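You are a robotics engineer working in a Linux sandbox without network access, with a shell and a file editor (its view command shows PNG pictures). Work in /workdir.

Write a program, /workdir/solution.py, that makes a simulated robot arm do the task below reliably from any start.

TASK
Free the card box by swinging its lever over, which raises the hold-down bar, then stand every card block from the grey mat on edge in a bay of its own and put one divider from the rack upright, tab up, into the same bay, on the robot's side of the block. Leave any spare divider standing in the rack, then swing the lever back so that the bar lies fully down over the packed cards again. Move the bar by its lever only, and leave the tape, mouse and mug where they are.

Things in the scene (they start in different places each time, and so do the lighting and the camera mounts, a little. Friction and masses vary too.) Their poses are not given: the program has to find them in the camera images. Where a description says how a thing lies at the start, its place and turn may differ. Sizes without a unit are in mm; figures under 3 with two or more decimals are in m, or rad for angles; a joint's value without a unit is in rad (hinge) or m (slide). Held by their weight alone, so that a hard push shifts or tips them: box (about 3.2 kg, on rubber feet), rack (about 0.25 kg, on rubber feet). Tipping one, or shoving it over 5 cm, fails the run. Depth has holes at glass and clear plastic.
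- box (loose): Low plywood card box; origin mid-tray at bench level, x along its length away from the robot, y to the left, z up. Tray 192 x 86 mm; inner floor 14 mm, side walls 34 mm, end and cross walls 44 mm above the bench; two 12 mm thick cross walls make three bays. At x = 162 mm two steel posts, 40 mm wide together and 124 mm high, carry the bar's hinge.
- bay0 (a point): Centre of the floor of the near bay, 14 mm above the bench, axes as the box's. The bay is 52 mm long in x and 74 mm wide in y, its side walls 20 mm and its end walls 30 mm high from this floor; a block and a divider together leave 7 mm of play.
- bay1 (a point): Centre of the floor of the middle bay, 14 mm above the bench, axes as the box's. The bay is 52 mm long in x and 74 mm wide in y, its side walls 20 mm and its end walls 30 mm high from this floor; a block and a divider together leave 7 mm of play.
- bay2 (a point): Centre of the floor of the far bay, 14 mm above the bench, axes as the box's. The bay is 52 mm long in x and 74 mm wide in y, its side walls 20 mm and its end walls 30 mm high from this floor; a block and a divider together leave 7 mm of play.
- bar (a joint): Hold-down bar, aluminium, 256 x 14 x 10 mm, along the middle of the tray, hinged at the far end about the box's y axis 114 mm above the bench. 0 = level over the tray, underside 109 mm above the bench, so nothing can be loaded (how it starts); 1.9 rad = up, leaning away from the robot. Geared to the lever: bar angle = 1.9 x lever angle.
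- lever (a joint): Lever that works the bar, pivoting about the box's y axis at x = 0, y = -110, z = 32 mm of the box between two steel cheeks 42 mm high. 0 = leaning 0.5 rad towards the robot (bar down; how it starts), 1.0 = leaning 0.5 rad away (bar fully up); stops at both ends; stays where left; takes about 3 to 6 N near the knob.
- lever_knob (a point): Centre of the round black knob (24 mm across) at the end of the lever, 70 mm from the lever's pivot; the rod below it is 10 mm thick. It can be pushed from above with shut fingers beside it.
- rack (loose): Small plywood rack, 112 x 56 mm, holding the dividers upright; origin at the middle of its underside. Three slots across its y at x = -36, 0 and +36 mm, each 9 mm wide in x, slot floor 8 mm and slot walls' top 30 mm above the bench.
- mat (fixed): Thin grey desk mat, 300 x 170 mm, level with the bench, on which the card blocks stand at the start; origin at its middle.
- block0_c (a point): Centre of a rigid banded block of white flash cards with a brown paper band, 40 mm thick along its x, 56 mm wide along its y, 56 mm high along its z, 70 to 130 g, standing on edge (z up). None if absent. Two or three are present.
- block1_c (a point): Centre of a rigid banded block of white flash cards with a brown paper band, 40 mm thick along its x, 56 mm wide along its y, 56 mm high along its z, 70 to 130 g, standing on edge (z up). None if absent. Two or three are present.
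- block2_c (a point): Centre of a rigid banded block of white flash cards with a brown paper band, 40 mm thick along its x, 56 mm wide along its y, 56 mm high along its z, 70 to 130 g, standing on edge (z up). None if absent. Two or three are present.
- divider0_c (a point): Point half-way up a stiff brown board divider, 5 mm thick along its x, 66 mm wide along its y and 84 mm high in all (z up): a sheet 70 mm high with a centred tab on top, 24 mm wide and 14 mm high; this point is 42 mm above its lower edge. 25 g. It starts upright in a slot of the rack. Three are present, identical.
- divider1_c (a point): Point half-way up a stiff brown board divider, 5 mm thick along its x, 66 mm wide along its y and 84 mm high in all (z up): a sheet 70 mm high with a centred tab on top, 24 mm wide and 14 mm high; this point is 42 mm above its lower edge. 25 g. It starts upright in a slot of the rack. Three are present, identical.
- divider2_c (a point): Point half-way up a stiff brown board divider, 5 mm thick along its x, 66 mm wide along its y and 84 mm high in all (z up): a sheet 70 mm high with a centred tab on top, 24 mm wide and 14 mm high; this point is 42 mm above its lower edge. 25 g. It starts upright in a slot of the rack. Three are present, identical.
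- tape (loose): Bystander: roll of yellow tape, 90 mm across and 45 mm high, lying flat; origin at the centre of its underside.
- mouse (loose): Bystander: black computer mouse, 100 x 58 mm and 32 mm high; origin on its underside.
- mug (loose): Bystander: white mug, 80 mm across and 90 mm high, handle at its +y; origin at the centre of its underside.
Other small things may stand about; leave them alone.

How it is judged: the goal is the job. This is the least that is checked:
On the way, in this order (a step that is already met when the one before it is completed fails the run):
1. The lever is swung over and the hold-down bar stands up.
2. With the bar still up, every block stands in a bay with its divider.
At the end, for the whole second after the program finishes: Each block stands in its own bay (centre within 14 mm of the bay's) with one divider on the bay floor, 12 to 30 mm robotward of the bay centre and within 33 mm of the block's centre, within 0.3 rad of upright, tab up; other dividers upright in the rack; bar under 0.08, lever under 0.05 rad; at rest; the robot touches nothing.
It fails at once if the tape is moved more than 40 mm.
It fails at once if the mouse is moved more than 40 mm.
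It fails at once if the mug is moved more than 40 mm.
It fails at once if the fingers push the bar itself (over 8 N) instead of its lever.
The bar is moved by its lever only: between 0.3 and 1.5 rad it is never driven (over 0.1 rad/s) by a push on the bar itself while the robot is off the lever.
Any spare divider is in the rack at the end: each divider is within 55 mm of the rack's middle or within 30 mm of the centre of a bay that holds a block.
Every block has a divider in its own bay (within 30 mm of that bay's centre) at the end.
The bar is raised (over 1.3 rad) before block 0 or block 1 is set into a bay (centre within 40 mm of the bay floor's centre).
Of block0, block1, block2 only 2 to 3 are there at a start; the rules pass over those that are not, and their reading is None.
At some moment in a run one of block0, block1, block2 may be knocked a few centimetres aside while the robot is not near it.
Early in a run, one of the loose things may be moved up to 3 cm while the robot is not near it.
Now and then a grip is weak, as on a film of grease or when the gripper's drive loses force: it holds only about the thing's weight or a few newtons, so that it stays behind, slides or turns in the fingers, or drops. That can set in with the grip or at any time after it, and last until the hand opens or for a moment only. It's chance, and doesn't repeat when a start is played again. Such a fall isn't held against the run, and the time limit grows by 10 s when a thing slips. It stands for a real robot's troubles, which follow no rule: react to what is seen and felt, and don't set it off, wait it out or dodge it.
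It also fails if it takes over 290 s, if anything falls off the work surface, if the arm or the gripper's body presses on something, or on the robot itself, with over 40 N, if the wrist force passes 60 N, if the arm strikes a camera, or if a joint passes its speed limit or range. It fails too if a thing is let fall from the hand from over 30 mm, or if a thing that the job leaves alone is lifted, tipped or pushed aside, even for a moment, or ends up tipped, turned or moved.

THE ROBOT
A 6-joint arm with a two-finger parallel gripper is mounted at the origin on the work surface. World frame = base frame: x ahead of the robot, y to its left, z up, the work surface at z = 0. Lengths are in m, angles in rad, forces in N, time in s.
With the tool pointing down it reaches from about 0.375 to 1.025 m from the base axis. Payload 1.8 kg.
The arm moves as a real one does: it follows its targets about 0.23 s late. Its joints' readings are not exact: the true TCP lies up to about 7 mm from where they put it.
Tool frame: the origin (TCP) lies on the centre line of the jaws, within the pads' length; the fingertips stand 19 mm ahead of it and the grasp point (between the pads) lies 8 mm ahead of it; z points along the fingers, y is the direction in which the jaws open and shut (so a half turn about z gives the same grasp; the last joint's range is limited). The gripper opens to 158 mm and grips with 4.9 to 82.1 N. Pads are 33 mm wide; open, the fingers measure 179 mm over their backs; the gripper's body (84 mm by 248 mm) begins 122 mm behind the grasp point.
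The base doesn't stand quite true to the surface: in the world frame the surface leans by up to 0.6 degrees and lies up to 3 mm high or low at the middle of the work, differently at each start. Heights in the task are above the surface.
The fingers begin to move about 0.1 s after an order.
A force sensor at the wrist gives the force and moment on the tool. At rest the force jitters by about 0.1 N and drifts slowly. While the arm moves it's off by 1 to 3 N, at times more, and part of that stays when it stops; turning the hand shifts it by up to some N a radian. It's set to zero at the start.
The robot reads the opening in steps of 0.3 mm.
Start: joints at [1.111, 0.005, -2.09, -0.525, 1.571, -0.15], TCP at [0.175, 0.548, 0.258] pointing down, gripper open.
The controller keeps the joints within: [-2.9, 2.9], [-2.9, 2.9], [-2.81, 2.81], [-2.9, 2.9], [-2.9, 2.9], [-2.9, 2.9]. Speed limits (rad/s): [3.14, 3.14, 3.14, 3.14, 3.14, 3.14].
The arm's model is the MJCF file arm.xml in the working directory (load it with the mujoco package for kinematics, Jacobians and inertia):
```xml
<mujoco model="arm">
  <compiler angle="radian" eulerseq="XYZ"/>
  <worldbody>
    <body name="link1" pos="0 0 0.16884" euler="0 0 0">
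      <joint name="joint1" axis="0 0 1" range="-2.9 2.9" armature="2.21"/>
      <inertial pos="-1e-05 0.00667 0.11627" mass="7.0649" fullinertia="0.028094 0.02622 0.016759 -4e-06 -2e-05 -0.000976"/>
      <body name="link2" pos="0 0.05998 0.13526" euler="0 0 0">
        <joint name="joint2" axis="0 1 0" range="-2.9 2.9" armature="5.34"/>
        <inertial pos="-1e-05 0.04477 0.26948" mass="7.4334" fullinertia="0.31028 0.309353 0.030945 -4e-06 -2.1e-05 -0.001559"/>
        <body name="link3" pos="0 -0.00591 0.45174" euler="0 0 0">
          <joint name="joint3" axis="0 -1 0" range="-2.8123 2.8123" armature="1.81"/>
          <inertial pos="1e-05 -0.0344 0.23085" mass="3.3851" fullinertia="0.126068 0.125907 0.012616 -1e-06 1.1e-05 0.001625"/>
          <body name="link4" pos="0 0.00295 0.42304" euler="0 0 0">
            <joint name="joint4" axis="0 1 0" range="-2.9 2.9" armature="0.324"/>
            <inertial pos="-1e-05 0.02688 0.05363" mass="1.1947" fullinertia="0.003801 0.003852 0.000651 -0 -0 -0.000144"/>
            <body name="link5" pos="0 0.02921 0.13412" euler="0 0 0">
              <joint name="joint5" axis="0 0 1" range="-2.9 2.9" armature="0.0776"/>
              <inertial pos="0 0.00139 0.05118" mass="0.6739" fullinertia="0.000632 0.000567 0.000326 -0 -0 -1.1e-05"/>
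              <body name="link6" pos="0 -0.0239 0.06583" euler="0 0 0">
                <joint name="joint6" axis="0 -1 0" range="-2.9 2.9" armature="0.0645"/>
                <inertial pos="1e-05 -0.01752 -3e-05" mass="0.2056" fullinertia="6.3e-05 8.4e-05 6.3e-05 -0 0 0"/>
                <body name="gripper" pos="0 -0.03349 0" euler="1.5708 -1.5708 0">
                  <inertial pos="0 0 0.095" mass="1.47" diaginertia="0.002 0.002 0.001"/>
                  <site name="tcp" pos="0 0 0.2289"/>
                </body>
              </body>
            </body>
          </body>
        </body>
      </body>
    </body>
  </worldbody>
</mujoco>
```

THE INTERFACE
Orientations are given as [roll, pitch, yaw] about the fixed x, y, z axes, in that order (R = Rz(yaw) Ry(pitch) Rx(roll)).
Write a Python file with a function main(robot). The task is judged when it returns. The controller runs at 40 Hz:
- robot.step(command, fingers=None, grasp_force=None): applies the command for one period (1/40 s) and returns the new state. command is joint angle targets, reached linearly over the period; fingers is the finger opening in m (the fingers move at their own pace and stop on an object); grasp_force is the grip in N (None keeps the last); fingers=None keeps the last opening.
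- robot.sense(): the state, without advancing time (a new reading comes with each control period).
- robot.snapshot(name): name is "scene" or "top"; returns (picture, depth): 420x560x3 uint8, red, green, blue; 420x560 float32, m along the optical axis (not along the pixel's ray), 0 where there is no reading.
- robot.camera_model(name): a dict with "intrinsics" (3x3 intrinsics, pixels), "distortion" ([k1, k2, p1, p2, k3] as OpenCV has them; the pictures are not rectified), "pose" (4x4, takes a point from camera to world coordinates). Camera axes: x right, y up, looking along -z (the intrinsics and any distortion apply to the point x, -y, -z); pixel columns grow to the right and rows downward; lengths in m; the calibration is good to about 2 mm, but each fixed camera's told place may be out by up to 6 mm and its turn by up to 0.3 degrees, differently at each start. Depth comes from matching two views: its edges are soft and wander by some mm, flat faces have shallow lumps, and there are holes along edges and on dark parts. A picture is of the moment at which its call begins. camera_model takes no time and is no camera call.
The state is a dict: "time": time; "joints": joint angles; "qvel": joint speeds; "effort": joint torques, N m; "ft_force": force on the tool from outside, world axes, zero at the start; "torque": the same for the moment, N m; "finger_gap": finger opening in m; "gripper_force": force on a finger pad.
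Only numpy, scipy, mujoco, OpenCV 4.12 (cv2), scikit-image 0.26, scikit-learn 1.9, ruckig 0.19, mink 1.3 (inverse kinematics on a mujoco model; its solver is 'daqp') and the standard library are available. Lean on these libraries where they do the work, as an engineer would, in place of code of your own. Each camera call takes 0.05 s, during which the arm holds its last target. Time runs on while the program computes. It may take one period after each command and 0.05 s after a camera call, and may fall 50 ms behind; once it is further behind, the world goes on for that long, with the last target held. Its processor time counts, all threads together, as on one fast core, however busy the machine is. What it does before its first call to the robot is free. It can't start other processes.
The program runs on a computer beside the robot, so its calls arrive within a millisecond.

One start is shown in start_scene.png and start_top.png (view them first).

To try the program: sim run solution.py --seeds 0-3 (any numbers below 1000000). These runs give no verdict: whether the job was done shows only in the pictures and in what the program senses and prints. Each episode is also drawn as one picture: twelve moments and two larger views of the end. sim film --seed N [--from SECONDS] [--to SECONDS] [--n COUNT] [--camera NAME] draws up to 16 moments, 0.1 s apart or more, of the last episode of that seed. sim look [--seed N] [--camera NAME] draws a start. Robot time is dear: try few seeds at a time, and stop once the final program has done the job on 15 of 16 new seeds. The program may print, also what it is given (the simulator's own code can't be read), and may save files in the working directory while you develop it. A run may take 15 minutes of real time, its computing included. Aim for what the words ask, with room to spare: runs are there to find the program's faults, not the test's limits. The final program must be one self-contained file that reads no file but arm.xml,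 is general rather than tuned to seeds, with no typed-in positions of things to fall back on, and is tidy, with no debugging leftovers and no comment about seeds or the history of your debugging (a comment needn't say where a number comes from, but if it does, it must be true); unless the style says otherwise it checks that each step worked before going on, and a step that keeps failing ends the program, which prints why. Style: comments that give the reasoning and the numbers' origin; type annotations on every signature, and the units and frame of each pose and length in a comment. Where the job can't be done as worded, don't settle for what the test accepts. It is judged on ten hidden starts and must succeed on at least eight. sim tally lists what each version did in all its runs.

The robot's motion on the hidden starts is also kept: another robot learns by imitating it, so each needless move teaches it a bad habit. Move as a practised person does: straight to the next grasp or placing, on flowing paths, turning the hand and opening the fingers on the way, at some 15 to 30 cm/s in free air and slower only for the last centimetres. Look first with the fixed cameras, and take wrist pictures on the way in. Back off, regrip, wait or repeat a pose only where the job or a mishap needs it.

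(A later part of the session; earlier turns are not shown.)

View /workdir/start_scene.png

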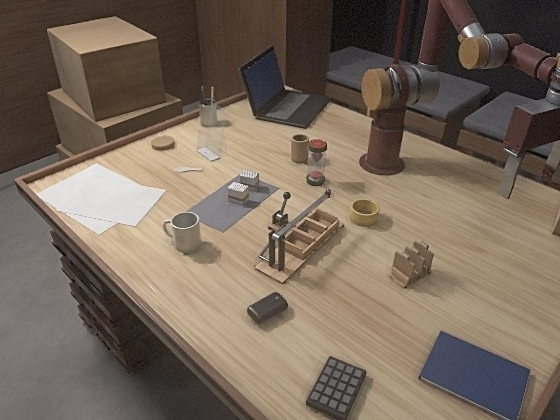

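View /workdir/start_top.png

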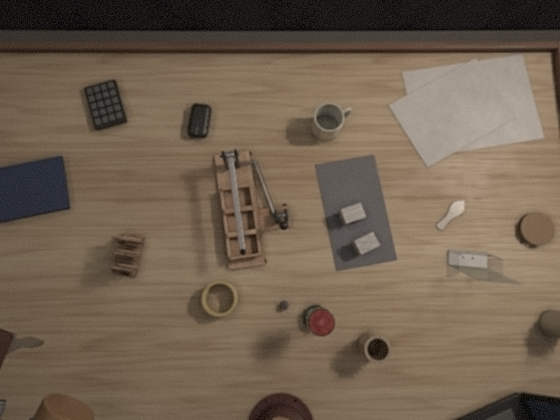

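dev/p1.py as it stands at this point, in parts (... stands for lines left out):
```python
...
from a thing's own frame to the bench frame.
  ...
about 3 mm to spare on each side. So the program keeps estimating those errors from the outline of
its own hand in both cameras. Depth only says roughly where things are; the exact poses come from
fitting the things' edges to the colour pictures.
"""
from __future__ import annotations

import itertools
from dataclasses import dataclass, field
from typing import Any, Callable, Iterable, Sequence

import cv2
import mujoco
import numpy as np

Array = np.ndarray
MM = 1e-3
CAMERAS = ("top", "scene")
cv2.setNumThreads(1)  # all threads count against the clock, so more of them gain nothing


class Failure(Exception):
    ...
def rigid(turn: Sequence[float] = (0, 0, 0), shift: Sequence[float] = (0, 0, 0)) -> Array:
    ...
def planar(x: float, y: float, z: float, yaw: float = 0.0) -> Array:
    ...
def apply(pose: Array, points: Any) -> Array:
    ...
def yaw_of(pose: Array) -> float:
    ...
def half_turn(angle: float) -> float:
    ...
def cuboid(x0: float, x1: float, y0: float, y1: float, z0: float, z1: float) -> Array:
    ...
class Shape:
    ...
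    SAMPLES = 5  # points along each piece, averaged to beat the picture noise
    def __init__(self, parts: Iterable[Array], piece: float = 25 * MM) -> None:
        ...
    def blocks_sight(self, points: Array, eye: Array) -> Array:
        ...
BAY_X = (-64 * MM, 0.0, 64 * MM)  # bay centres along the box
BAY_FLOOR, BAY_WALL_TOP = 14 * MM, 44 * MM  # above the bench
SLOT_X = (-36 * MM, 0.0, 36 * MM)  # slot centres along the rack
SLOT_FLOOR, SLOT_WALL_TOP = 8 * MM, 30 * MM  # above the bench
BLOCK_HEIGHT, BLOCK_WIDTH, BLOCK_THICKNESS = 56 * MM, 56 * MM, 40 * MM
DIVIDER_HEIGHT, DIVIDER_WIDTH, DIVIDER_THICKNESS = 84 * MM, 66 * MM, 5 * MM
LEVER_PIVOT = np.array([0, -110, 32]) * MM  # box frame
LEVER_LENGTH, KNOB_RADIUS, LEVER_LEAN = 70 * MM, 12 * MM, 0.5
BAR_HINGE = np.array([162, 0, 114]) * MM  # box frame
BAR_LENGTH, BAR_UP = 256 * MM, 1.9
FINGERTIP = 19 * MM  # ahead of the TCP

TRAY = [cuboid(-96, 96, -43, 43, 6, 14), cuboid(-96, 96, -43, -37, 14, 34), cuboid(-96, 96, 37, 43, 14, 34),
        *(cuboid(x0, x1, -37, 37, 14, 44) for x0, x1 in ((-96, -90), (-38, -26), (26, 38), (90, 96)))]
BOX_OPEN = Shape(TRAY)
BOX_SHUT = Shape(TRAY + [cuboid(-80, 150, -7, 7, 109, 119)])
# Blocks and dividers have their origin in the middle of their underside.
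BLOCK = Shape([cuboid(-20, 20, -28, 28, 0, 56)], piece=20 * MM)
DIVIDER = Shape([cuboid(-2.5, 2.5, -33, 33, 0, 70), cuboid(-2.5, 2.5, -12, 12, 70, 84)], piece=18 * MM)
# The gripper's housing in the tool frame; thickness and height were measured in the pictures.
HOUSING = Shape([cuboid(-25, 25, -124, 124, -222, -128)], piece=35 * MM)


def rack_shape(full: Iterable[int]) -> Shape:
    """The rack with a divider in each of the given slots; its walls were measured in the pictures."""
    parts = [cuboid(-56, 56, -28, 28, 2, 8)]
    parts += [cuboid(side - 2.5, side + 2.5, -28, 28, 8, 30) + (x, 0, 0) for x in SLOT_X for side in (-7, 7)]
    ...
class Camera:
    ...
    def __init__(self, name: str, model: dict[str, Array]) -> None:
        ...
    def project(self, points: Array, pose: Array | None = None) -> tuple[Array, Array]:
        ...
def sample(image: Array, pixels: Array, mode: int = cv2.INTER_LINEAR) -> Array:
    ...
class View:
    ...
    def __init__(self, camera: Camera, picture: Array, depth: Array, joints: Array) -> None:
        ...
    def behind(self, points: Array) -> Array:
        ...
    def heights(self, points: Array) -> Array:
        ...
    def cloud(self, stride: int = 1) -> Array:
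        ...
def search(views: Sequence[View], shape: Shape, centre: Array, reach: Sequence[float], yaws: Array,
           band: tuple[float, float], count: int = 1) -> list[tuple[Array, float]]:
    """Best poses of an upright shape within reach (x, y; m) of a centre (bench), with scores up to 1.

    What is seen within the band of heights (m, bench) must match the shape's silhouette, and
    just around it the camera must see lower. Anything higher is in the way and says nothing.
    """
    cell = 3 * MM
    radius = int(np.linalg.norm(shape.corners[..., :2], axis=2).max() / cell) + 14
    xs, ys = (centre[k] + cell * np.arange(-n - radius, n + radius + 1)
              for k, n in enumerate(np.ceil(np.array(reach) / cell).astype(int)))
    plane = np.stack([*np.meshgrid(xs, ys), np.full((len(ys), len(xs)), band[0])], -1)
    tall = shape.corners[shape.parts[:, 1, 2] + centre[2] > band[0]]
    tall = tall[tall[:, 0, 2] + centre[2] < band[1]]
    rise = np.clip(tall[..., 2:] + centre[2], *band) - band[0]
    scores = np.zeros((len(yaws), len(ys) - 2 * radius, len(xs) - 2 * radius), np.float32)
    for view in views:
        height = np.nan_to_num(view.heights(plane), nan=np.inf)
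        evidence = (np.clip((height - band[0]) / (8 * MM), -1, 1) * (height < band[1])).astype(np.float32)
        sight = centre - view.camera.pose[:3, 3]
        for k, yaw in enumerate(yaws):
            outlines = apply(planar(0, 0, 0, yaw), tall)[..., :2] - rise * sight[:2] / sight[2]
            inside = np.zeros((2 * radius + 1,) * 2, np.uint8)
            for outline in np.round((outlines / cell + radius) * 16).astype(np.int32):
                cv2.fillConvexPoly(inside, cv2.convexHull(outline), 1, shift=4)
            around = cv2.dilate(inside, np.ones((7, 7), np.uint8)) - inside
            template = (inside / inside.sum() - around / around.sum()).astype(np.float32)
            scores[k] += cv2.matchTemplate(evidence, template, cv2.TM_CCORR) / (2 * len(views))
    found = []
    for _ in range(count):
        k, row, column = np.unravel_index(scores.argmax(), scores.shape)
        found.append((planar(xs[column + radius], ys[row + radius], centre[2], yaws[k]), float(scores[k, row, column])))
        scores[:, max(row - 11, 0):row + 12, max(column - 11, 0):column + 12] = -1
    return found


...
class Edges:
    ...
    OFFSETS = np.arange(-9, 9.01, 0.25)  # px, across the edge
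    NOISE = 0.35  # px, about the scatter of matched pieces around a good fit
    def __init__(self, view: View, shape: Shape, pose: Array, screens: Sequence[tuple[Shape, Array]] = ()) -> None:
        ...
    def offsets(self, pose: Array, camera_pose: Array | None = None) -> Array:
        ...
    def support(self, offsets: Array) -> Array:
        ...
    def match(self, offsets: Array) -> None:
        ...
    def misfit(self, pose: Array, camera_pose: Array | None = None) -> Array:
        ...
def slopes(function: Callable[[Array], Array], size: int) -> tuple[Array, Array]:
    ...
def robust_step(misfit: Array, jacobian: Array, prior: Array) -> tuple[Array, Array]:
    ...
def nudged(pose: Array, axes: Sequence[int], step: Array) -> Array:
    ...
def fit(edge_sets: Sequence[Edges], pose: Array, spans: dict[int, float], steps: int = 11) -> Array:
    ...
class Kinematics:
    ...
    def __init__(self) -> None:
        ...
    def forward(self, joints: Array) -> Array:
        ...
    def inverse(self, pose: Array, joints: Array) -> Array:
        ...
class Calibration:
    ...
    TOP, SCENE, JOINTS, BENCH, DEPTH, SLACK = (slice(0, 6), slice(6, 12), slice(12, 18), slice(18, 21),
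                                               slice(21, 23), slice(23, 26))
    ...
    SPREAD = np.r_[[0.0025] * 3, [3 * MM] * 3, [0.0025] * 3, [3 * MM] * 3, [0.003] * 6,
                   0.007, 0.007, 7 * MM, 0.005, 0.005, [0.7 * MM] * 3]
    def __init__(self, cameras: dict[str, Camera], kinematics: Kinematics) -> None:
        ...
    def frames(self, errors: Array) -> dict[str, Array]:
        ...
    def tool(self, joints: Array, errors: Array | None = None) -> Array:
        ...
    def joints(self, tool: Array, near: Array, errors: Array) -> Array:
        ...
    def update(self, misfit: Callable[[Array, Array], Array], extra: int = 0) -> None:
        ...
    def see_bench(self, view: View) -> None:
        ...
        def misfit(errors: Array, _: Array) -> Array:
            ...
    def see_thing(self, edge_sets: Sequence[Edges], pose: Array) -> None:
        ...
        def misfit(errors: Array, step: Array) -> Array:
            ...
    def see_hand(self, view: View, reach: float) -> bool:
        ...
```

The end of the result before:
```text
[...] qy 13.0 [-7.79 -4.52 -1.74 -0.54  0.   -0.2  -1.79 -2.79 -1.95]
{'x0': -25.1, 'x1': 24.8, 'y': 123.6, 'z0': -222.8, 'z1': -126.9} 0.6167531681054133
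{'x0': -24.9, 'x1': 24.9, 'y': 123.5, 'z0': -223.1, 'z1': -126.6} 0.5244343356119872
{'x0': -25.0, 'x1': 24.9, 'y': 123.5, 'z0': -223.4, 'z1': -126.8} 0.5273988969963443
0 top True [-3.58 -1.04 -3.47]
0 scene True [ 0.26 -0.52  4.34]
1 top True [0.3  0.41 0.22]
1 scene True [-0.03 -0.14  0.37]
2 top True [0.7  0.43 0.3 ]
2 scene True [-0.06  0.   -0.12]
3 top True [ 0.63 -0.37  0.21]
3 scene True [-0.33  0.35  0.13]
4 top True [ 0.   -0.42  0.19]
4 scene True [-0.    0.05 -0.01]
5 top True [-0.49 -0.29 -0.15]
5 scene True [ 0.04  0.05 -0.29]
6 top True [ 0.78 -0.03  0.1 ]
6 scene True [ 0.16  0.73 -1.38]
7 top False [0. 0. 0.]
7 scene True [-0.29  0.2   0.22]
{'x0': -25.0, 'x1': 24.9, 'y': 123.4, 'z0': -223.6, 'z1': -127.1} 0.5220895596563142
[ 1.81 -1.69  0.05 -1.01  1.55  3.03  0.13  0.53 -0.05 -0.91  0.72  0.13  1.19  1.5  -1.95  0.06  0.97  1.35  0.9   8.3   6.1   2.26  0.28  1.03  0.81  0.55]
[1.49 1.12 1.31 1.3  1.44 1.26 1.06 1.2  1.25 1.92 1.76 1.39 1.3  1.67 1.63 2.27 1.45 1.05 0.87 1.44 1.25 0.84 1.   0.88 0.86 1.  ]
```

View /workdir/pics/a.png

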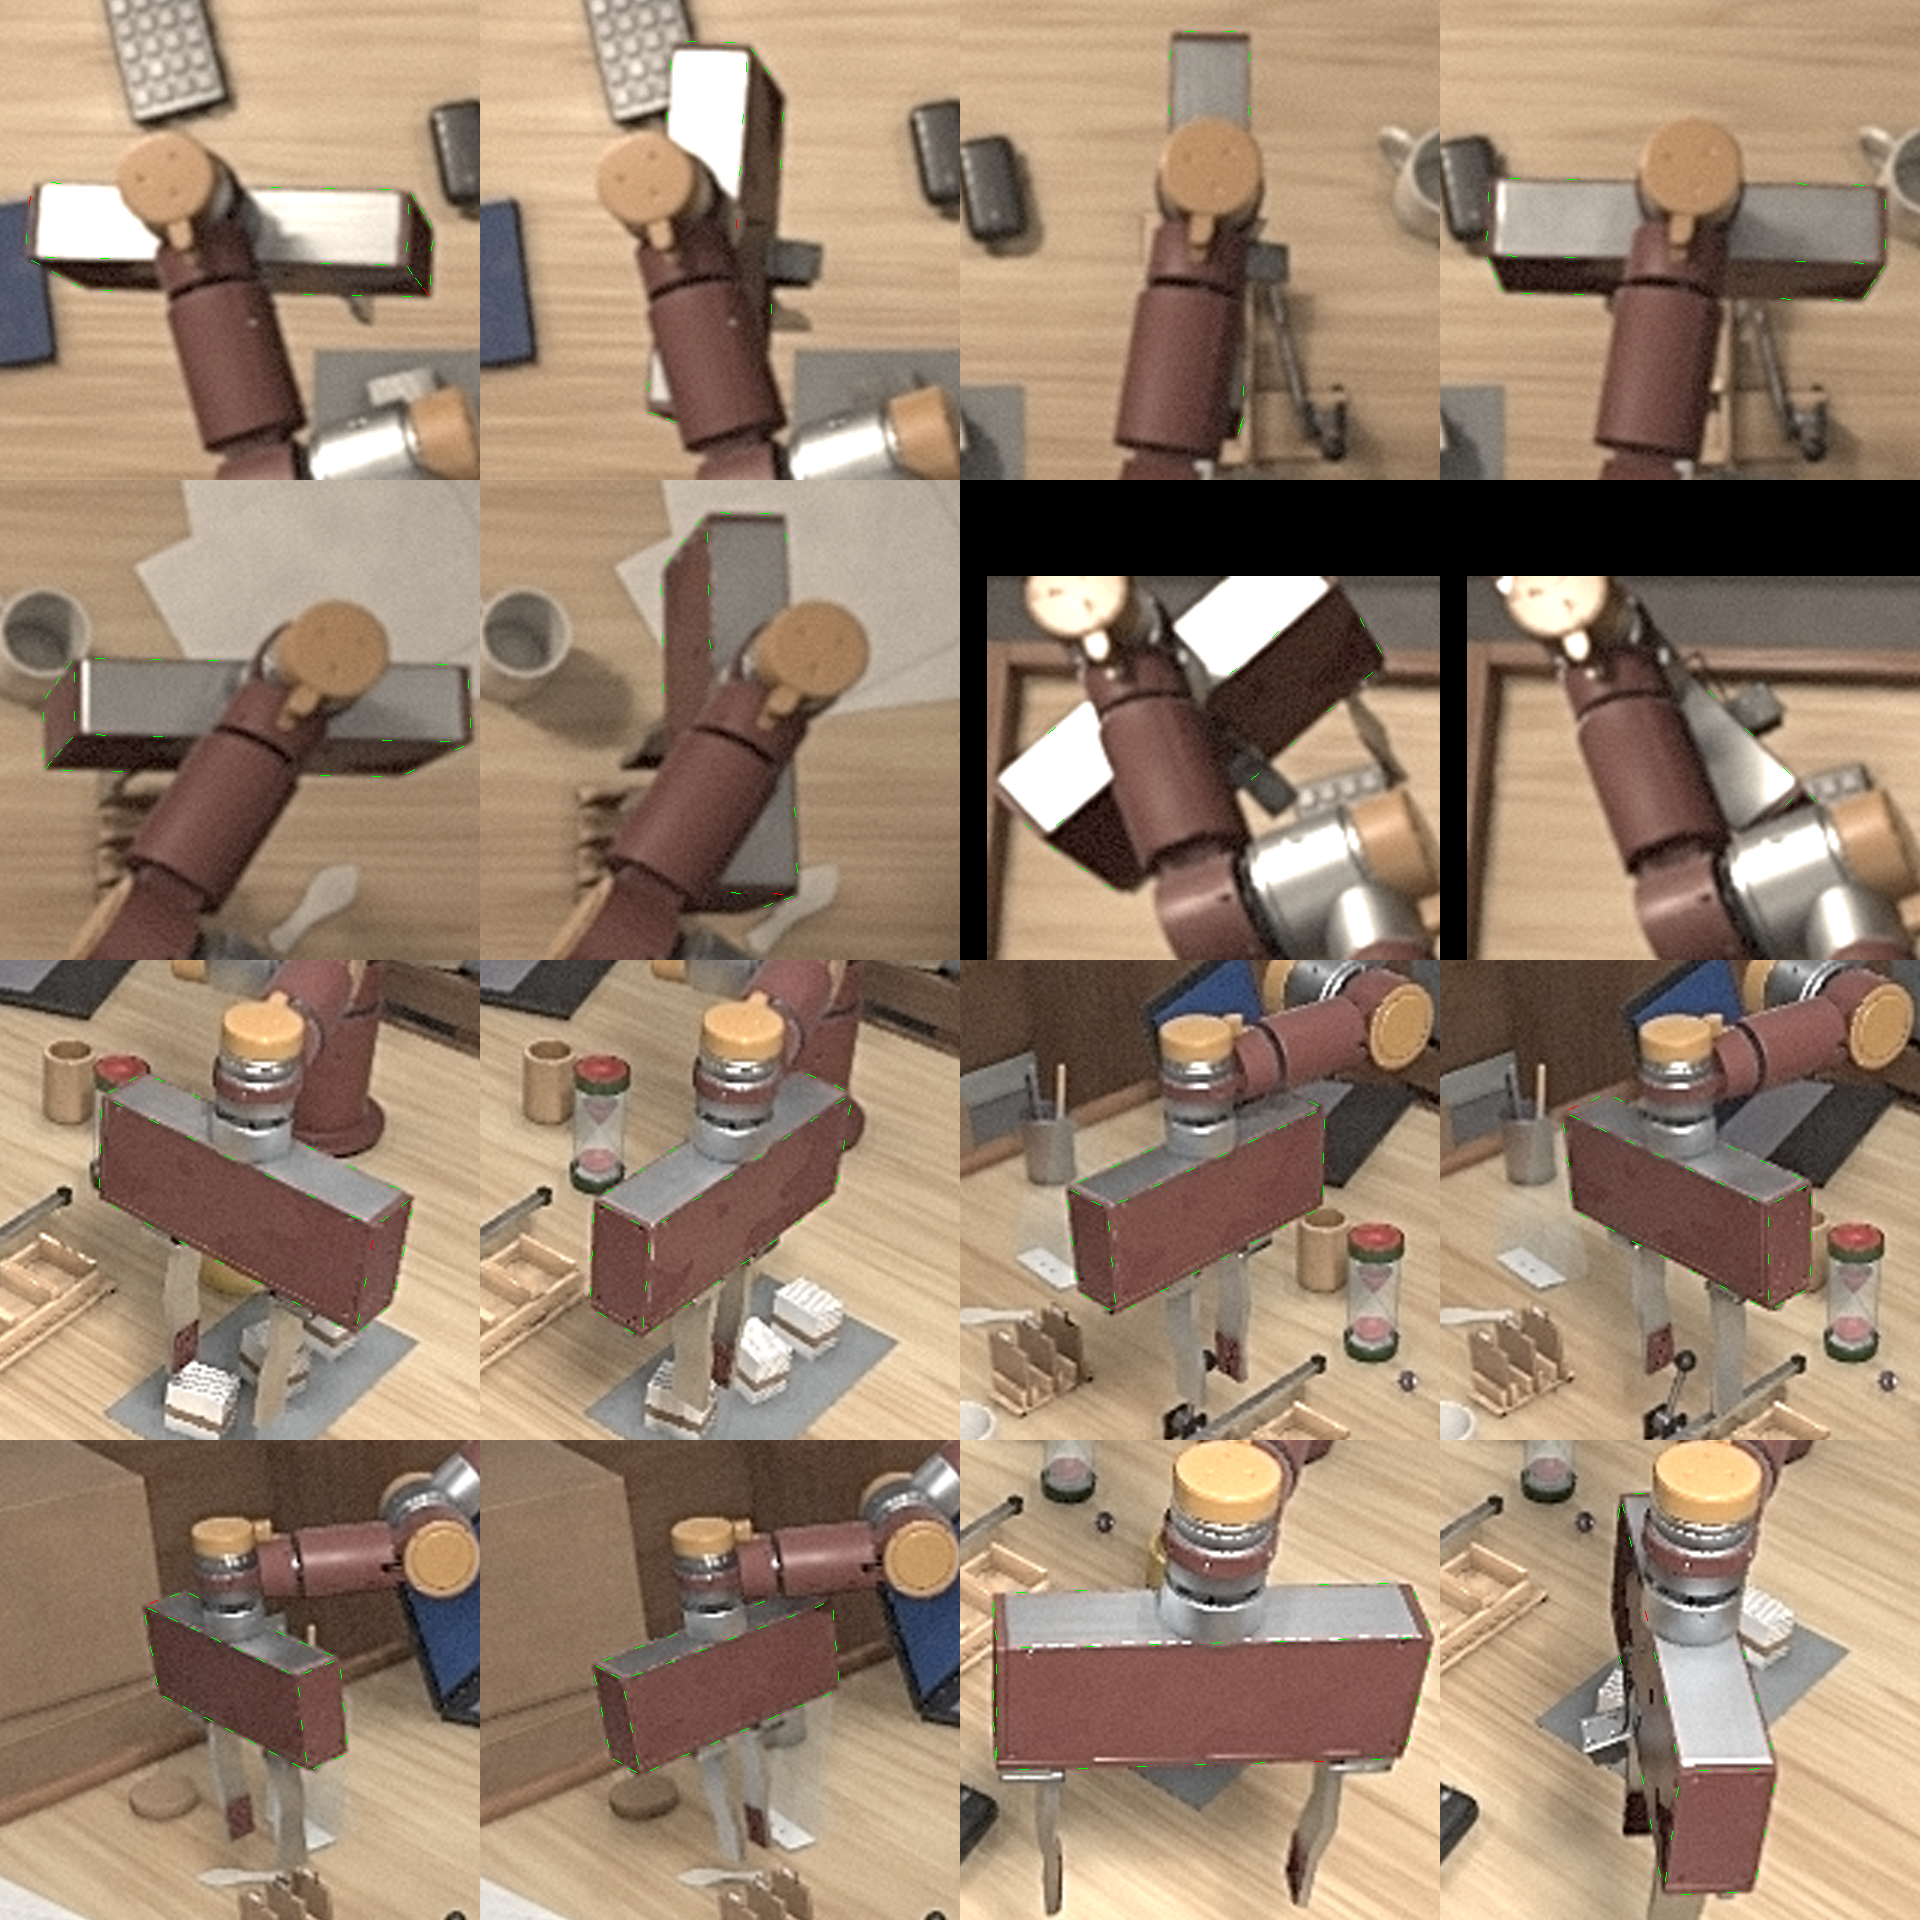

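```bash
cd /workdir; python - <<'E'
s=open('dev/p1.py').read()
s=s.replace("import numpy as np\n","import numpy as np\nimport ruckig\n").replace("from dataclasses import dataclass, field\n","from dataclasses import dataclass\n")
a=s.index("TRAY = ["); b=s.index("# Blocks and dividers have")
s=s[:a]+'''# The base plate and the posts' cross-section were measured in the pictures.
BOX_PARTS = [cuboid(-119, 200, -49, 49, 0, 7), cuboid(-96, 96, -43, 43, 7, 14),
             cuboid(-96, 96, -43, -37, 14, 34), cuboid(-96, 96, 37, 43, 14, 34),
             *(cuboid(x0, x1, -37, 37, 14, 44) for x0, x1 in ((-96, -90), (-38, -26), (26, 38), (90, 96))),
             cuboid(151, 173, -20, -13, 7, 124), cuboid(151, 173, 13, 20, 7, 124)]
BOX_OPEN = Shape(BOX_PARTS)
BOX_SHUT = Shape(BOX_PARTS + [cuboid(-80, 150, -7, 7, 109, 119)])  # the bar's plain stretch
'''+s[b:]
s=s.replace("cuboid(-25, 25, -124, 124, -222, -128)","cuboid(-25, 25, -123.5, 123.5, -223.5, -127)")
s=s.replace('''    scores = np.zeros((len(yaws), len(ys) - 2 * radius, len(xs) - 2 * radius), np.float32)
''','''    scores, seen = np.zeros((2, len(yaws), len(ys) - 2 * radius, len(xs) - 2 * radius), np.float32)
''')
s=s.replace('''        evidence = (np.clip((height - band[0]) / (8 * MM), -1, 1) * (height < band[1])).astype(np.float32)
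''','''        clear = (height < band[1]).astype(np.float32)
        evidence = clear * np.clip((height - band[0]) / (8 * MM), -1, 1).astype(np.float32)
''')
s=s.replace('''            template = (inside / inside.sum() - around / around.sum()).astype(np.float32)
            scores[k] += cv2.matchTemplate(evidence, template, cv2.TM_CCORR) / (2 * len(views))
''','''            template = (inside / inside.sum() - around / around.sum()).astype(np.float32) / 2
            scores[k] += cv2.matchTemplate(evidence, template, cv2.TM_CCORR)
            seen[k] += cv2.matchTemplate(clear, abs(template), cv2.TM_CCORR) if len(views) > 1 else 1
    scores /= np.maximum(seen, 1)  # one clear view is as good as two
''')
s=s.replace("radius = int(np.linalg.norm(shape.corners[..., :2], axis=2).max() / cell) + 14","""tall = shape.corners[(shape.parts[:, 1, 2] + centre[2] > band[0]) & (shape.parts[:, 0, 2] + centre[2] < band[1])]
    rise = np.clip(tall[..., 2:] + centre[2], *band) - band[0]
    radius = int((np.linalg.norm(tall[..., :2], axis=2).max() + rise.max()) / cell) + 6""")
s=s.replace('''    tall = shape.corners[shape.parts[:, 1, 2] + centre[2] > band[0]]
    tall = tall[tall[:, 0, 2] + centre[2] < band[1]]
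    rise = np.clip(tall[..., 2:] + centre[2], *band) - band[0]
''','')
open('dev/p1.py','w').write(s)
E
cat > dev/p2.py <<'E'


# ------------------------------------------------------------------------------------ motion
# A "place" of the hand is (x, y, z, yaw, tilt): the TCP in the bench frame (m), the tool's heading,
# and its tilt about the jaws' axis (rad; 0 points straight down). At yaw 0 the jaws open along y.

PERIOD = 1 / 40  # s
FREE_SPEED, NEAR_SPEED = 0.27, 0.045  # m/s: in free air, and for the last centimetres
TURN_ARM = 0.19  # m: a turn counts as travel at this radius, which makes 1.4 rad/s in free air


def tool_pose(place: Array) -> Array:
    """Tool pose (bench) for a place of the hand."""
    return planar(*place[:4]) @ rigid((0, place[4], 0)) @ rigid((np.pi, 0, 0))


def progress(length: float, speed: float) -> Array:
    """Share of a move of this length (m) done after each period, jerk-limited, from rest to rest."""
    request, path = ruckig.InputParameter(1), ruckig.Trajectory(1)
    request.target_position = [max(length, 1e-5)]
    # Gentle enough (m/s2, m/s3) not to fling what hangs from the fingers.
    request.max_velocity, request.max_acceleration, request.max_jerk = [speed], [1.0], [7.0]
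    ruckig.Ruckig(1).calculate(request, path)
    times = np.minimum(np.arange(1, path.duration / PERIOD + 1) * PERIOD, path.duration)
    return np.array([path.at_time(time)[0][0] for time in times]) / request.target_position[0]


def line(change: Sequence[float], speed: float) -> Array:
    """Offsets of the hand's place, period by period, for a straight move by the given change."""
    change = np.r_[change, np.zeros(5 - len(change))]
    length = max(np.linalg.norm(change[:3]), TURN_ARM * np.linalg.norm(change[3:]))
    return progress(length, speed)[:, None] * change


class Arm:
    """Plays a plan of places, one per period. Moves are added on top of each other, so they blend."""

    def __init__(self, robot: Any, calibration: Calibration) -> None:
        self.robot, self.calibration = robot, calibration
        self.state = robot.sense()
        self.targets = self.state["joints"]
        self.errors = calibration.errors
        self.plan = self.place()[None]  # the first row is the place last commanded
        self.forces = [self.state["ft_force"]]
        self.opening: float | None = None  # m
        self.squeeze: float | None = None  # N

    def tool(self) -> Array:
        """The tool's pose (bench) as measured now."""
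        return self.calibration.tool(self.state["joints"])

    def place(self) -> Array:
        """The hand's place as measured now."""
        tool = self.calibration.tool(self.state["joints"], self.errors)
        return np.r_[tool[:3, 3], np.arctan2(tool[0, 1], -tool[1, 1]), np.arctan2(-tool[2, 0], -tool[2, 2])]

    def left(self) -> int:
        """Periods until the plan is played out."""
        return len(self.plan) - 1

    def add(self, offsets: Array, delay: int = 0) -> int:
        """Add a move that begins after so many periods; returns the periods until it ends."""
        begin = max(int(delay), 0) + 1
        end = begin + len(offsets)
        self.plan = np.pad(self.plan, ((0, max(end - len(self.plan), 0)), (0, 0)), "edge")
        self.plan[begin:end] += offsets
        self.plan[end:] += offsets[-1]
        return end - 1

    def tick(self, periods: int = 1) -> None:
        """Advance along the plan and command the arm for one period."""
        self.plan = self.plan[min(periods, self.left()):]
        self.errors = self.errors + 0.2 * (self.calibration.errors - self.errors)  # no jolts from updates
        self.targets = self.calibration.joints(tool_pose(self.plan[0]), self.targets, self.errors)
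        self.state = self.robot.step(self.targets, fingers=self.opening, grasp_force=self.squeeze)
        self.forces = self.forces[-11:] + [self.state["ft_force"]]

    def snapshot(self, camera: Camera) -> View:
        """Take a picture without breaking stride: the target held meanwhile is the middle one of three."""
        self.tick(2)
        view = View(camera, *self.robot.snapshot(camera.name), self.state["joints"])
        self.tick(2)
        return view

    def run(self, until: int = 0, stop: Callable[[], bool] = lambda: False) -> bool:
        """Play the plan until so many periods are left; False if stop() cuts it short."""
        while self.left() > until:
            self.tick()
            if stop():
                return False
        return True

    def settle(self, within: float, stop: Callable[[], bool] = lambda: False) -> bool:
        """Play the plan out and let the lagging arm come within a distance (m) of its end."""
        if not self.run(stop=stop):
            return False
        for _ in range(20):
            if np.linalg.norm(self.place()[:3] - self.plan[-1, :3]) < within:
                break
            self.tick()
            if stop():
                return False
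        return True

    def feeler(self, limit: float) -> Callable[[], bool]:
        """A test for a push on the hand beyond the limit (N), counted from the present reading."""
        zero = np.median(self.forces, axis=0)
        return lambda: bool(np.linalg.norm(np.mean(self.forces[-2:], axis=0) - zero) > limit)

    def halt(self) -> None:
        """Drop the plan and stay where the hand is now, which takes the load off a contact."""
        self.plan = np.r_[self.place()[:3], self.plan[0, 3:]][None]

    def brake(self) -> None:
        """Drop the plan and come to rest smoothly, within 0.3 s."""
        speed = self.plan[min(1, self.left())] - self.plan[0]
        self.plan = self.plan[0] + np.r_[0, np.cumsum(np.linspace(1, 0, 12))][:, None] * speed


# ------------------------------------------------------------------------- things on the bench

class Thing:
    """An upright thing whose pose (bench) is followed from picture to picture."""

    def __init__(self, shape: Shape, pose: Array, band: tuple[float, float], turn: float) -> None:
        """band: the heights (m) that show it best; turn: about how well (rad) depth tells its yaw."""
        self.shape, self.pose, self.band, self.turn = shape, pose, band, turn
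        self.edges: list[Edges] = []

    def score(self, views: Sequence[View]) -> float:
        """How well the depth agrees with the present pose, up to 1."""
        return search(views, self.shape, self.pose[:3, 3], (3 * MM,) * 2, np.array([yaw_of(self.pose)]), self.band)[0][1]

    def seek(self, views: Sequence[View], reach: float) -> tuple[Array, float]:
        """Best rough pose within reach (m) of the present one, and its score."""
        yaws = yaw_of(self.pose) + self.turn * np.arange(-2, 3)
        return search(views, self.shape, self.pose[:3, 3], (reach, reach), yaws, self.band)[0]

    def measure(self, views: Sequence[View], screens: Sequence[tuple[Shape, Array]] = ()) -> None:
        """Fit the edges in new views. Older ones keep their say unless the thing has shifted since."""
        self.refit()
        fresh = [Edges(view, self.shape, self.pose, screens) for view in views]
        pose = fit(fresh, self.pose, {0: 7 * MM, 1: 7 * MM, 5: self.turn})
        there, here = (sum(edges.support(edges.offsets(p)) for edges in fresh) for p in (pose, self.pose))
        if not self.edges or there > 1.15 * here + 2:
            self.pose, self.edges = pose, fresh
        else:
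            self.edges = self.edges[:2] + self.edges[2:][-2:] + fresh
        self.refit()

    def refit(self) -> None:
        """Bring the pose in line with the latest calibration."""
        if self.edges:
            self.pose = fit(self.edges, self.pose, {0: 1.5 * MM, 1: 1.5 * MM, 5: self.turn / 5}, 3)

    def points(self) -> Array:
        """Points on its edges (bench, m)."""
        return apply(self.pose, self.shape.points[:, ::2].reshape(-1, 3))


BOX_BAND, RACK_BAND, BLOCK_BAND = (26 * MM, 60 * MM), (40 * MM, 110 * MM), (34 * MM, 70 * MM)
REACH_CENTRE, REACH = np.array([0.65, 0, 0]), (0.36, 0.6)  # m, bench: the area that the arm can work in


def knob_centre(lever: Any) -> Array:
    """Centre of the knob (box frame, m) at a lever angle (rad), or at each of several."""
    lean = np.asarray(lever) - LEVER_LEAN
    return LEVER_PIVOT + LEVER_LENGTH * np.stack([np.sin(lean), 0 * lean, np.cos(lean)], -1)


def bar_line(angle: float) -> Array:
    """Points along the bar's middle (box frame, m) at a bar angle (rad)."""
    return BAR_HINGE + np.linspace(0, BAR_LENGTH, 27)[:, None] * (-np.cos(angle), 0, np.sin(angle))


def finger_shape(gap: float) -> Shape:
    """Both fingers in the tool frame at an opening (m)."""
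    inner = gap / 2 / MM
    return Shape([cuboid(-17, 17, y, y + 12, -114, 19) for y in (inner, -inner - 12)], piece=1.0)


@dataclass
class Load:
    """What the hand holds: its shape, its width between the pads (m) and its pose in the tool frame."""
    shape: Shape
    width: float
    grip: Array


class Mishap(Exception):
    """A step went wrong in a way that another try can mend."""


# --------------------------------------------------------------------------------------- job

BLOCK_BITE, DIVIDER_BITE = 30 * MM, 24 * MM  # of the fingertips; in a bay they clear the walls and the block
BLOCK_SEAT = 4 * MM  # beyond the bay's centre: 2 mm from the far wall, leaving a 10 mm gap for the divider
CLEARANCE = 18 * MM  # over whatever the hand passes


class Job:
    """The packing job, and what is known about the bench."""

    def __init__(self, robot: Any, kinematics: Kinematics) -> None:
        self.cameras = {name: Camera(name, robot.camera_model(name)) for name in CAMERAS}
        self.calibration = Calibration(self.cameras, kinematics)
        self.bar_up = False
        self.load: Load | None = None
        self.packed: dict[int, Thing] = {}  # blocks, by bay
        self.divided: dict[int, Array] = {}  # divider poses (bench), by bay
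        self.slots = [0, 1, 2]  # those that hold a divider
        joints = robot.sense()["joints"]
        self.survey([View(camera, *robot.snapshot(name), joints) for name, camera in self.cameras.items()])
        self.arm = Arm(robot, self.calibration)
        self.hand_seen = False

    # ---- looking

    def survey(self, views: list[View]) -> None:
        """Find everything in the first pictures, and make the two cameras agree on it."""
        for view in views:
            self.calibration.see_bench(view)
        pose, score = search(views[:1], BOX_SHUT, REACH_CENTRE, REACH, np.arange(-0.7, 0.71, 0.07), BOX_BAND)[0]
        print('box',score)
        if score < 0.2:
            raise Failure("the card box is not to be seen")
        self.box = Thing(BOX_SHUT, pose, BOX_BAND, 0.05)
        found = search(views[:1], BLOCK, REACH_CENTRE, REACH, np.arange(-1.5, 1.6, 0.2), BLOCK_BAND, 3)
        self.blocks = [Thing(BLOCK, pose, BLOCK_BAND, 0.18) for pose, score in found if score > 0.58]
        if len(self.blocks) < 2:
            raise Failure("fewer than two card blocks are to be seen")
        for thing in [*self.blocks, self.box]:
            pairs = [Thing(thing.shape, thing.seek([view], 18 * MM)[0], thing.band, thing.turn) for view in views]
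            for single, view in zip(pairs, views):
                single.measure([view])
            thing.pose, thing.edges = pairs[0].pose, pairs[0].edges + pairs[1].edges
            self.calibration.see_thing(thing.edges, thing.pose)
        shape = rack_shape(self.slots)
        found = search(views, shape, REACH_CENTRE, REACH, np.arange(-1.5, 1.6, 0.15), RACK_BAND, 3)
        print('rack',[s for p,s in found])
        self.rack = Thing(shape, found[0][0], RACK_BAND, 0.1)
        self.rack.pose = self.rack.seek(views, 6 * MM)[0]
        self.rack.measure(views)
        cloud = views[0].cloud(3)
        cloud = cloud[(cloud[:, 2] > 15 * MM) & (cloud[:, 2] < 0.2) & (abs(cloud - REACH_CENTRE)[:, :2] < np.add(REACH, 0.1)).all(1)]
        for thing in [self.box, self.rack, *self.blocks]:
            local = apply(np.linalg.inv(thing.pose), cloud)[:, :2]
            low, high = thing.shape.parts[:, 0, :2].min(0), thing.shape.parts[:, 1, :2].max(0)
            if thing is self.box:
                low[1] = LEVER_PIVOT[1] - 20 * MM
            cloud = cloud[((local < low - 15 * MM) | (local > high + 15 * MM)).any(1)]
        self.clutter = cloud

    def look(self) -> list[View]:
        """Take a picture with each camera, and refine the calibration on the hand in them."""
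        views = []
        for camera in self.cameras.values():
            views.append(self.arm.snapshot(camera))
            self.hand_seen |= self.calibration.see_hand(views[-1], 5 * MM if self.hand_seen else 16 * MM)
        self.arm.tick()
        return views

    def screens(self, other: Thing | None = None) -> list[tuple[Shape, Array]]:
        """Shapes and poses (bench) of the things in the box and of the box, save one."""
        things = [thing for thing in [self.box, *self.packed.values()] if thing is not other]
        return [(thing.shape, thing.pose) for thing in things] + [(DIVIDER, pose) for pose in self.divided.values()]

    def follow(self, thing: Thing, views: Sequence[View]) -> None:
        """Update the pose of the box or the rack, which someone may have shifted."""
        rough, score = thing.seek(views, 40 * MM)
        self.arm.tick()
        if np.linalg.norm(rough[:2, 3] - thing.pose[:2, 3]) > 7 * MM and score > max(thing.score(views) + 0.12, 0.25):
            print('moved',thing is self.box,rough[:2,3]-thing.pose[:2,3])
            thing.pose, thing.edges = rough, []
        thing.measure(views, self.screens(thing))
        self.arm.tick()

    def follow_block(self, block: Thing, views: Sequence[View]) -> None:
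        """Update the pose of a block on the bench, which may have been knocked aside."""
        print('block score',block.score(views))
        if block.score(views) < 0.6:
            found = search(views, BLOCK, block.pose[:3, 3], (0.09, 0.09), np.arange(-1.5, 1.6, 0.2), BLOCK_BAND, 3)
            others = [other.pose[:2, 3] for other in self.blocks if other is not block]
            found = [(pose, score) for pose, score in found
                     if score > 0.45 and all(np.linalg.norm(pose[:2, 3] - other) > 25 * MM for other in others)]
            print('block moved',[(p[:2,3]-block.pose[:2,3],s) for p,s in found])
            if not found:
                raise Mishap("the block is no longer standing where it was")
            block.pose, block.edges = found[0][0], []
        self.arm.tick()
        block.measure(views)

    def bar_is(self, angle: float, views: Sequence[View]) -> bool:
        """Whether the cameras see the bar at this angle (rad) rather than through its place."""
        points = apply(self.box.pose, bar_line(angle)[8:-2])[None]
        behind = np.concatenate([view.behind(points)[0] for view in views])
        there, through = (abs(behind) < 40 * MM).sum(), (behind > 60 * MM).sum()
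        print('bar',angle,there,through)
        return there >= 3 and there > 2 * through

    def check_load(self, view: View) -> Array:
        """The load's pose in the tool frame as the scene camera shows it, free to slide between the pads."""
        tool = self.calibration.tool(view.joints)
        pose = tool @ self.load.grip
        edges = Edges(view, self.load.shape, pose, [(finger_shape(self.load.width), tool)])
        spans = {0: 8 * MM, 2: 14 * MM, 4: 0.15} if self.load.shape is BLOCK else {1: 8 * MM, 2: 14 * MM, 3: 0.15}
        seen = fit([edges], pose, spans, 15)
        d=np.linalg.inv(pose)@seen; print('in hand',(d[:3,3]*1e3).round(1),cv2.Rodrigues(d[:3,:3])[0].ravel().round(3),len(edges.points),(edges.support(edges.offsets(seen))/len(edges.points)).round(2))
        return np.linalg.inv(tool) @ seen

    # ---- moving about

    def obstacles(self) -> Array:
        """Points (bench, m) on everything the hand has to pass over."""
        knob = knob_centre(float(self.bar_up)) + KNOB_RADIUS * np.array([[1, 0, 1], [-1, 0, 1], [0, 1, 1], [0, -1, 1]])
        fittings = apply(self.box.pose, np.vstack([knob, bar_line(BAR_UP * self.bar_up) + (0, 0, 5 * MM)]))
        things = [self.box, self.rack, *self.blocks, *self.packed.values()]
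        dividers = [apply(pose, DIVIDER.points[:, 2]) for pose in self.divided.values()]
        points = np.vstack([fittings, *(thing.points() for thing in things), *dividers])
        return points[points[:, 2] > 25 * MM]

    def safe_heights(self, places: Array) -> Array:
        """Lowest TCP height (m, bench) at each place with hand and load clear of everything below."""
        half_span = max(self.arm.opening or 0, self.load.width if self.load else 0) / 2 + 12 * MM
        # Each part of the hand: half-sizes along the tool's x and y, and its depth below the TCP.
        parts = [(17 * MM, half_span, FINGERTIP), (25 * MM, 124 * MM, -114 * MM), (58 * MM, 15 * MM, -114 * MM)]
        if self.load:
            corners = apply(self.load.grip, self.load.shape.corners.reshape(-1, 3))
            parts.append((*abs(corners[:, :2]).max(0), corners[:, 2].max()))
        heights = np.zeros(len(places))
        cos, sin = np.cos(places[:, 3:4]), np.sin(places[:, 3:4])
        # Bystanders get a wider berth, as they may have been shifted 30 mm since they were seen.
        for points, margin in ((self.obstacles(), 10 * MM), (self.clutter, 35 * MM)):
            points = points[((points[:, :2] > places[:, :2].min(0) - 0.17) & (points[:, :2] < places[:, :2].max(0) + 0.17)).all(1)]
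            dx, dy = points[:, 0] - places[:, :1], points[:, 1] - places[:, 1:2]
            along, across = abs(dx * cos + dy * sin), abs(dy * cos - dx * sin)
            for half_x, half_y, depth in parts:
                under = (along < half_x + margin) & (across < half_y + margin)
                heights = np.maximum(heights, (under * points[:, 2]).max(1, initial=0) + depth + CLEARANCE)
        return heights

    def set_off(self, goal: Array) -> None:
        """Plan a rise and a level move to above the goal, which starts as early as obstacles allow."""
        start = self.arm.plan[-1]
        level = line((goal - start) * (1, 1, 0, 1, 1), FREE_SPEED)
        needed = np.repeat(self.safe_heights(start + level[::2]), 2)[:len(level)]
        needed[np.linalg.norm(level * (1, 1, 0, 0.04, 0.04), axis=1) < 1 * MM] = 0  # still in line with the start
        cruise = max(needed.max(), goal[2]) + 8 * MM
        if cruise < start[2]:  # from high up, sink on the way
            self.arm.add(level + progress(1, 1)[-1] * np.outer(np.linalg.norm(level, axis=1) / np.linalg.norm(level[-1]), (0, 0, cruise - start[2], 0, 0)), self.arm.left())
            return
        rise = line((0, 0, cruise - start[2]), FREE_SPEED)
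        wait = np.searchsorted(start[2] + rise[:, 2], needed) - np.arange(len(level))
        begin = self.arm.left()
        self.arm.add(rise, begin)
        self.arm.add(level, begin + max(wait.max(), 0))

    def come_down(self, goal: Array, slow: float) -> None:
        """Plan the descent to the goal, slow over the last stretch (m), correcting the aim first."""
        arm = self.arm
        arm.add(line((goal - arm.plan[-1]) * (1, 1, 0, 1, 1), FREE_SPEED))
        drop = arm.plan[-1, 2] - goal[2]
        slow = min(slow, drop)
        fast, creep = -line((0, 0, drop - slow), FREE_SPEED), -line((0, 0, slow), NEAR_SPEED)
        needed = np.repeat(self.safe_heights(arm.plan[::2]), 2)[:len(arm.plan)]
        needed[np.linalg.norm((arm.plan - goal) * (1, 1, 0, 0.04, 0.04), axis=1) < 1 * MM] = 0
        allowed = np.searchsorted(-fast[:, 2], arm.plan[:, 2] - needed)  # periods of descent at each moment
        wait = (np.arange(len(needed)) - allowed)[needed > 0].max(initial=0)
        arm.add(creep, arm.add(fast, wait) - 7)  # the overlap keeps the hand from pausing in between

    def holding(self) -> bool:
        """Whether the finger opening still matches the load's width."""
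        return abs(self.arm.state["finger_gap"] - self.load.width) < min(4 * MM, self.load.width / 2)

    def place_for(self, pose: Array) -> Array:
        """The hand's place that puts the load at a pose (bench)."""
        tool = pose @ np.linalg.inv(self.load.grip)
        return np.r_[tool[:3, 3], np.arctan2(tool[0, 1], -tool[1, 1]), np.arctan2(-tool[2, 0], -tool[2, 2])]

    def grip(self, width: float, squeeze: float) -> list[View]:
        """Shut the fingers on something of this width (m); returns the pictures taken meanwhile."""
        self.arm.opening, self.arm.squeeze = 0.0, squeeze
        views = self.look()
        for _ in range(30):
            if self.arm.state["gripper_force"] > 0.6 * squeeze:
                break
            self.arm.tick()
        if abs(self.arm.state["finger_gap"] - width) > min(4 * MM, width / 2):
            raise Mishap(f"the fingers shut to {self.arm.state['finger_gap'] / MM:.0f} mm, not {width / MM:.0f} mm")
        return views

    def let_go(self, opening: float) -> None:
        """Open the fingers to the given gap (m)."""
        self.arm.opening, width, self.load = opening, self.load.width, None
        self.look()
        for _ in range(20):
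            if self.arm.state["finger_gap"] > width + 4 * MM:
                break
            self.arm.tick()

    # ---- the steps

    def swing(self, up: bool) -> None:
        """Straddle the knob and push it along its arc to the stop with one pad.

        The jaws lie along the box, which keeps the long housing out of the bar's sweep.
        """
        arm, opening, standoff = self.arm, 44 * MM, 7 * MM
        sign = 1 if up else -1

        def place(lever: float, back: float = 0.0) -> Array:
            # The tips reach 7 mm below the knob's centre; from 11 mm on they would meet the rod.
            tcp = knob_centre(lever) + (sign * (opening / 2 - KNOB_RADIUS - back), 0, FINGERTIP - 7 * MM)
            return np.r_[apply(self.box.pose, tcp), yaw_of(self.box.pose) + np.pi / 2, 0]

        first = float(not up)
        self.set_off(place(first, standoff))
        arm.run(until=arm.left() - 14)
        arm.opening = opening
        for periods in (70, 32):
            if arm.left() > periods:
                arm.run(until=periods)
                self.follow(self.box, self.look())
        self.come_down(place(first, standoff), 8 * MM)
        arm.run(until=16)
        if not arm.run(until=3, stop=arm.feeler(8)):
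            arm.halt()
            raise Mishap("the fingers met something beside the knob")
        angles = first + sign * 0.93 * progress(0.93 * LEVER_LENGTH, 0.08)
        arm.add(line(place(first) - place(first, standoff), NEAR_SPEED), 2)
        arm.add(np.array([place(angle) for angle in angles]) - place(first), 8)
        arm.add(line(place(first + sign * 1.05) - place(angles[-1]), 0.02), arm.left() - 6)
        if not arm.settle(1 * MM, stop=arm.feeler(13)):
            arm.halt()
        print('lever end',(apply(np.linalg.inv(self.box.pose),arm.place()[:3]-place(first+sign)[:3]+self.box.pose[:3,3])*1e3).round(1),arm.forces[-1])
        arm.add(line(place(1 - first, standoff / 2) - place(1 - first), NEAR_SPEED))
        self.bar_up, self.box.shape = up, BOX_OPEN if up else BOX_SHUT
        self.box.edges = self.box.edges
        if not self.bar_is(BAR_UP * up, self.look()):
            raise Mishap("the bar is not where the lever should have put it")

    def load_block(self, bay: int) -> None:
        """Carry a block from the bench into the bay."""
        arm = self.arm
        block = min(self.blocks, key=lambda thing: thing.pose[0, 3])

        def grasp() -> Array:
            return np.r_[block.pose[:2, 3], BLOCK_HEIGHT - BLOCK_BITE + FINGERTIP, half_turn(yaw_of(block.pose)), 0]

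        self.set_off(grasp())
        arm.run(until=arm.left() - 16)
        arm.opening = 76 * MM
        arm.run(until=34)
        self.follow_block(block, self.look())
        self.come_down(grasp(), 6 * MM)
        arm.run(until=20)
        if not arm.settle(5 * MM, stop=arm.feeler(7)):
            arm.halt()
            raise Mishap("the fingers met something on the way down to the block")
        views = self.grip(BLOCK_WIDTH, 25)
        block.refit()
        offset = apply(np.linalg.inv(arm.tool()), block.pose[:3, 3]) * (1, 0, 1)  # the jaws centre it along y
        print('grip',offset*1e3)
        self.load = Load(BLOCK, BLOCK_WIDTH, rigid((np.pi, 0, 0), offset))
        self.blocks.remove(block)

        def seat(x: float) -> Array:
            return self.box.pose @ planar(BAY_X[bay] + x, 0, BAY_FLOOR)

        self.set_off(self.place_for(seat(BLOCK_SEAT / 2)))
        self.follow(self.box, views)
        if not arm.run(until=28, stop=lambda: not self.holding()):
            raise Failure("the block slipped")
        self.check_load(arm.snapshot(self.cameras["scene"]))
        self.come_down(self.place_for(seat(BLOCK_SEAT / 2)) - (0, 0, 0.5 * MM, 0, 0), BAY_WALL_TOP - BAY_FLOOR + 2 * MM)
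        arm.add(line(self.place_for(seat(BLOCK_SEAT)) - self.place_for(seat(BLOCK_SEAT / 2)), NEAR_SPEED), arm.left() - 16)
        arm.run(until=34)
        if not arm.settle(1 * MM, stop=arm.feeler(4)):
            arm.halt()
        pose = arm.tool() @ self.load.grip
        print('block seated',(apply(np.linalg.inv(seat(0)),pose[:3,3])*1e3).round(1),arm.forces[-1])
        if pose[2, 3] > BAY_FLOOR + 8 * MM:
            raise Failure("block blocked")
        self.let_go(72 * MM)
        self.packed[bay] = Thing(BLOCK, planar(*pose[:2, 3], BAY_FLOOR, yaw_of(self.box.pose)), (56 * MM, 84 * MM), 0.05)

    def load_divider(self, bay: int) -> None:
        """Carry a divider from the rack into the gap on the robot's side of the bay's block."""
        arm, slot, block = self.arm, self.slots[-1], self.packed[bay]

        def grasp() -> Array:
            tcp = apply(self.rack.pose, (SLOT_X[slot], 0, SLOT_FLOOR + DIVIDER_HEIGHT - DIVIDER_BITE + FINGERTIP))
            return np.r_[tcp, yaw_of(self.rack.pose) + np.pi / 2, 0]

        self.set_off(grasp())
        arm.run(until=arm.left() - 16)
        arm.opening = 22 * MM
        arm.run(until=36)
        self.follow(self.rack, self.look())
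        self.come_down(grasp(), 10 * MM)
        arm.run(until=20)
        if not arm.settle(5 * MM, stop=arm.feeler(5)):
            arm.halt()
            raise Mishap("the fingers met something on the way down to the divider")
        views = self.grip(DIVIDER_THICKNESS, 15)
        self.rack.refit()
        offset = apply(np.linalg.inv(arm.tool()) @ self.rack.pose, (SLOT_X[slot], 0, SLOT_FLOOR))
        print('grip',offset*1e3)
        self.load = Load(DIVIDER, DIVIDER_THICKNESS, rigid((np.pi, 0, 0), offset * (1, 0, 1)) @ planar(0, 0, 0, -np.pi / 2))
        self.slots.remove(slot)
        self.rack.shape = rack_shape(self.slots)

        def seat(gap: float) -> Array:
            x = apply(np.linalg.inv(self.box.pose), block.pose[:3, 3])[0] - (BLOCK_THICKNESS + DIVIDER_THICKNESS) / 2
            return self.box.pose @ planar(x - gap, 0, BAY_FLOOR)

        self.set_off(self.place_for(seat(5 * MM)))
        self.follow(self.box, views)
        before=block.pose
        block.measure(views, self.screens(block))
        print('block in bay',(apply(np.linalg.inv(self.box.pose),block.pose[:3,3])*1e3).round(1),'vs placed',((block.pose-before)[:2,3]*1e3).round(1),round(yaw_of(block.pose)-yaw_of(self.box.pose),3),block.score(views))
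        if not arm.run(until=28, stop=lambda: not self.holding()):
            raise Failure("the divider slipped")
        self.check_load(arm.snapshot(self.cameras["scene"]))
        self.come_down(self.place_for(seat(5 * MM)) - (0, 0, 0.5 * MM, 0, 0), BLOCK_HEIGHT - 6 * MM)
        arm.add(line(self.place_for(seat(1.3 * MM)) - self.place_for(seat(5 * MM)), NEAR_SPEED), arm.left() - 50)
        arm.run(until=54)
        if not arm.settle(1 * MM, stop=arm.feeler(3.5)):
            arm.halt()
        pose = arm.tool() @ self.load.grip
        print('divider seated',(apply(np.linalg.inv(seat(0)),pose[:3,3])*1e3).round(1),arm.forces[-1])
        if pose[2, 3] > BAY_FLOOR + 8 * MM:
            raise Failure("divider blocked")
        self.let_go(20 * MM)
        self.divided[bay] = pose

    def run(self) -> None:
        """Do the whole job."""
        bays = range(len(self.blocks))
        self.swing(up=True)
        for bay in bays:
            self.load_block(bay)
        for bay in reversed(bays):
            self.load_divider(bay)
        self.swing(up=False)
        self.arm.add(line((0, 0, 50 * MM), FREE_SPEED), self.arm.left())
        self.arm.settle(1 * MM)


def main(robot: Any) -> None:
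    """Entry point."""
    kinematics = Kinematics()
    try:
        Job(robot, kinematics).run()
        print("Done: the box is packed and shut.")
    except (Failure, Mishap) as failure:
        print(f"Stopped: {failure}.")
E
cat > dev/rec.py <<'E'

_main=main
def main(robot):
    import pickle,time,os,builtins
    class R:
        log=[];shots=[];t=0
        def sense(s): return robot.sense()
        def camera_model(s,n): return robot.camera_model(n)
        def snapshot(s,n):
            st=robot.sense(); r=robot.snapshot(n); s.shots.append((n,st,r)); return r
        def step(s,q,fingers=None,grasp_force=None):
            st=robot.step(q,fingers=fingers,grasp_force=grasp_force); s.log.append((q,fingers,st)); s.t=st['time']; return st
    r=R(); lines=[]
    def pr(*a):
        lines.append(f'{r.t:6.2f} '+' '.join(str(round(float(x),3)) if isinstance(x,(float,np.floating)) else str(x) for x in a))
    np.set_printoptions(precision=2,suppress=True,linewidth=200)
    globals()['print']=pr
    try: _main(r)
    finally:
        builtins.print('\n'.join(lines))
        if 1:
            d=f'/workdir/runs/{time.time():.2f}'; os.makedirs(d)
            pickle.dump(dict(log=r.log,lines=lines,cams={n:robot.camera_model(n) for n in CAMERAS}),open(d+'/log.pkl','wb'))
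            for k in range(0,len(r.shots),30): pickle.dump(r.shots[k:k+30],open(d+f'/shots{k:03d}.pkl','wb'))
E
cat > dev/go.sh <<'E'
#!/bin/bash
# usage: go.sh seed [seed...]   (recorded runs)
cd /workdir; mkdir -p runs
cat dev/p1.py dev/p2.py > solution.py; cat solution.py $EXTRA dev/rec.py > dev/try.py
for s in "$@"; do sim run dev/try.py --seeds $s; rm -rf runs/s$s; d=$(ls -d runs/1* 2>/dev/null| tail -1); [ -n "$d" ] && mv $d runs/s$s; done
E
chmod +x dev/go.sh; dev/go.sh 3
```

```text
seed 3: ran (6.7 s, 0.8 s of it while the program computed)
  peaks (forces smoothed over 0.04 s; joint_speed as a share of its limit): {'wrist_N': 27.09, 'joint_speed': 0.27}
  printed:
      0.00 box 0.367
      0.00 rack [0.6619580984115601, 0.42230358719825745, 0.40132203698158264]
      5.17 lever end [-63.2  -3.3   2.6] [-15.24   2.55  12.73]
      5.40 bar 1.9 0 32
      5.40 Stopped: the bar is not where the lever should have put it.
seed 3 drawn, picture: /workdir/pics/film_15_3.png
1 run
```

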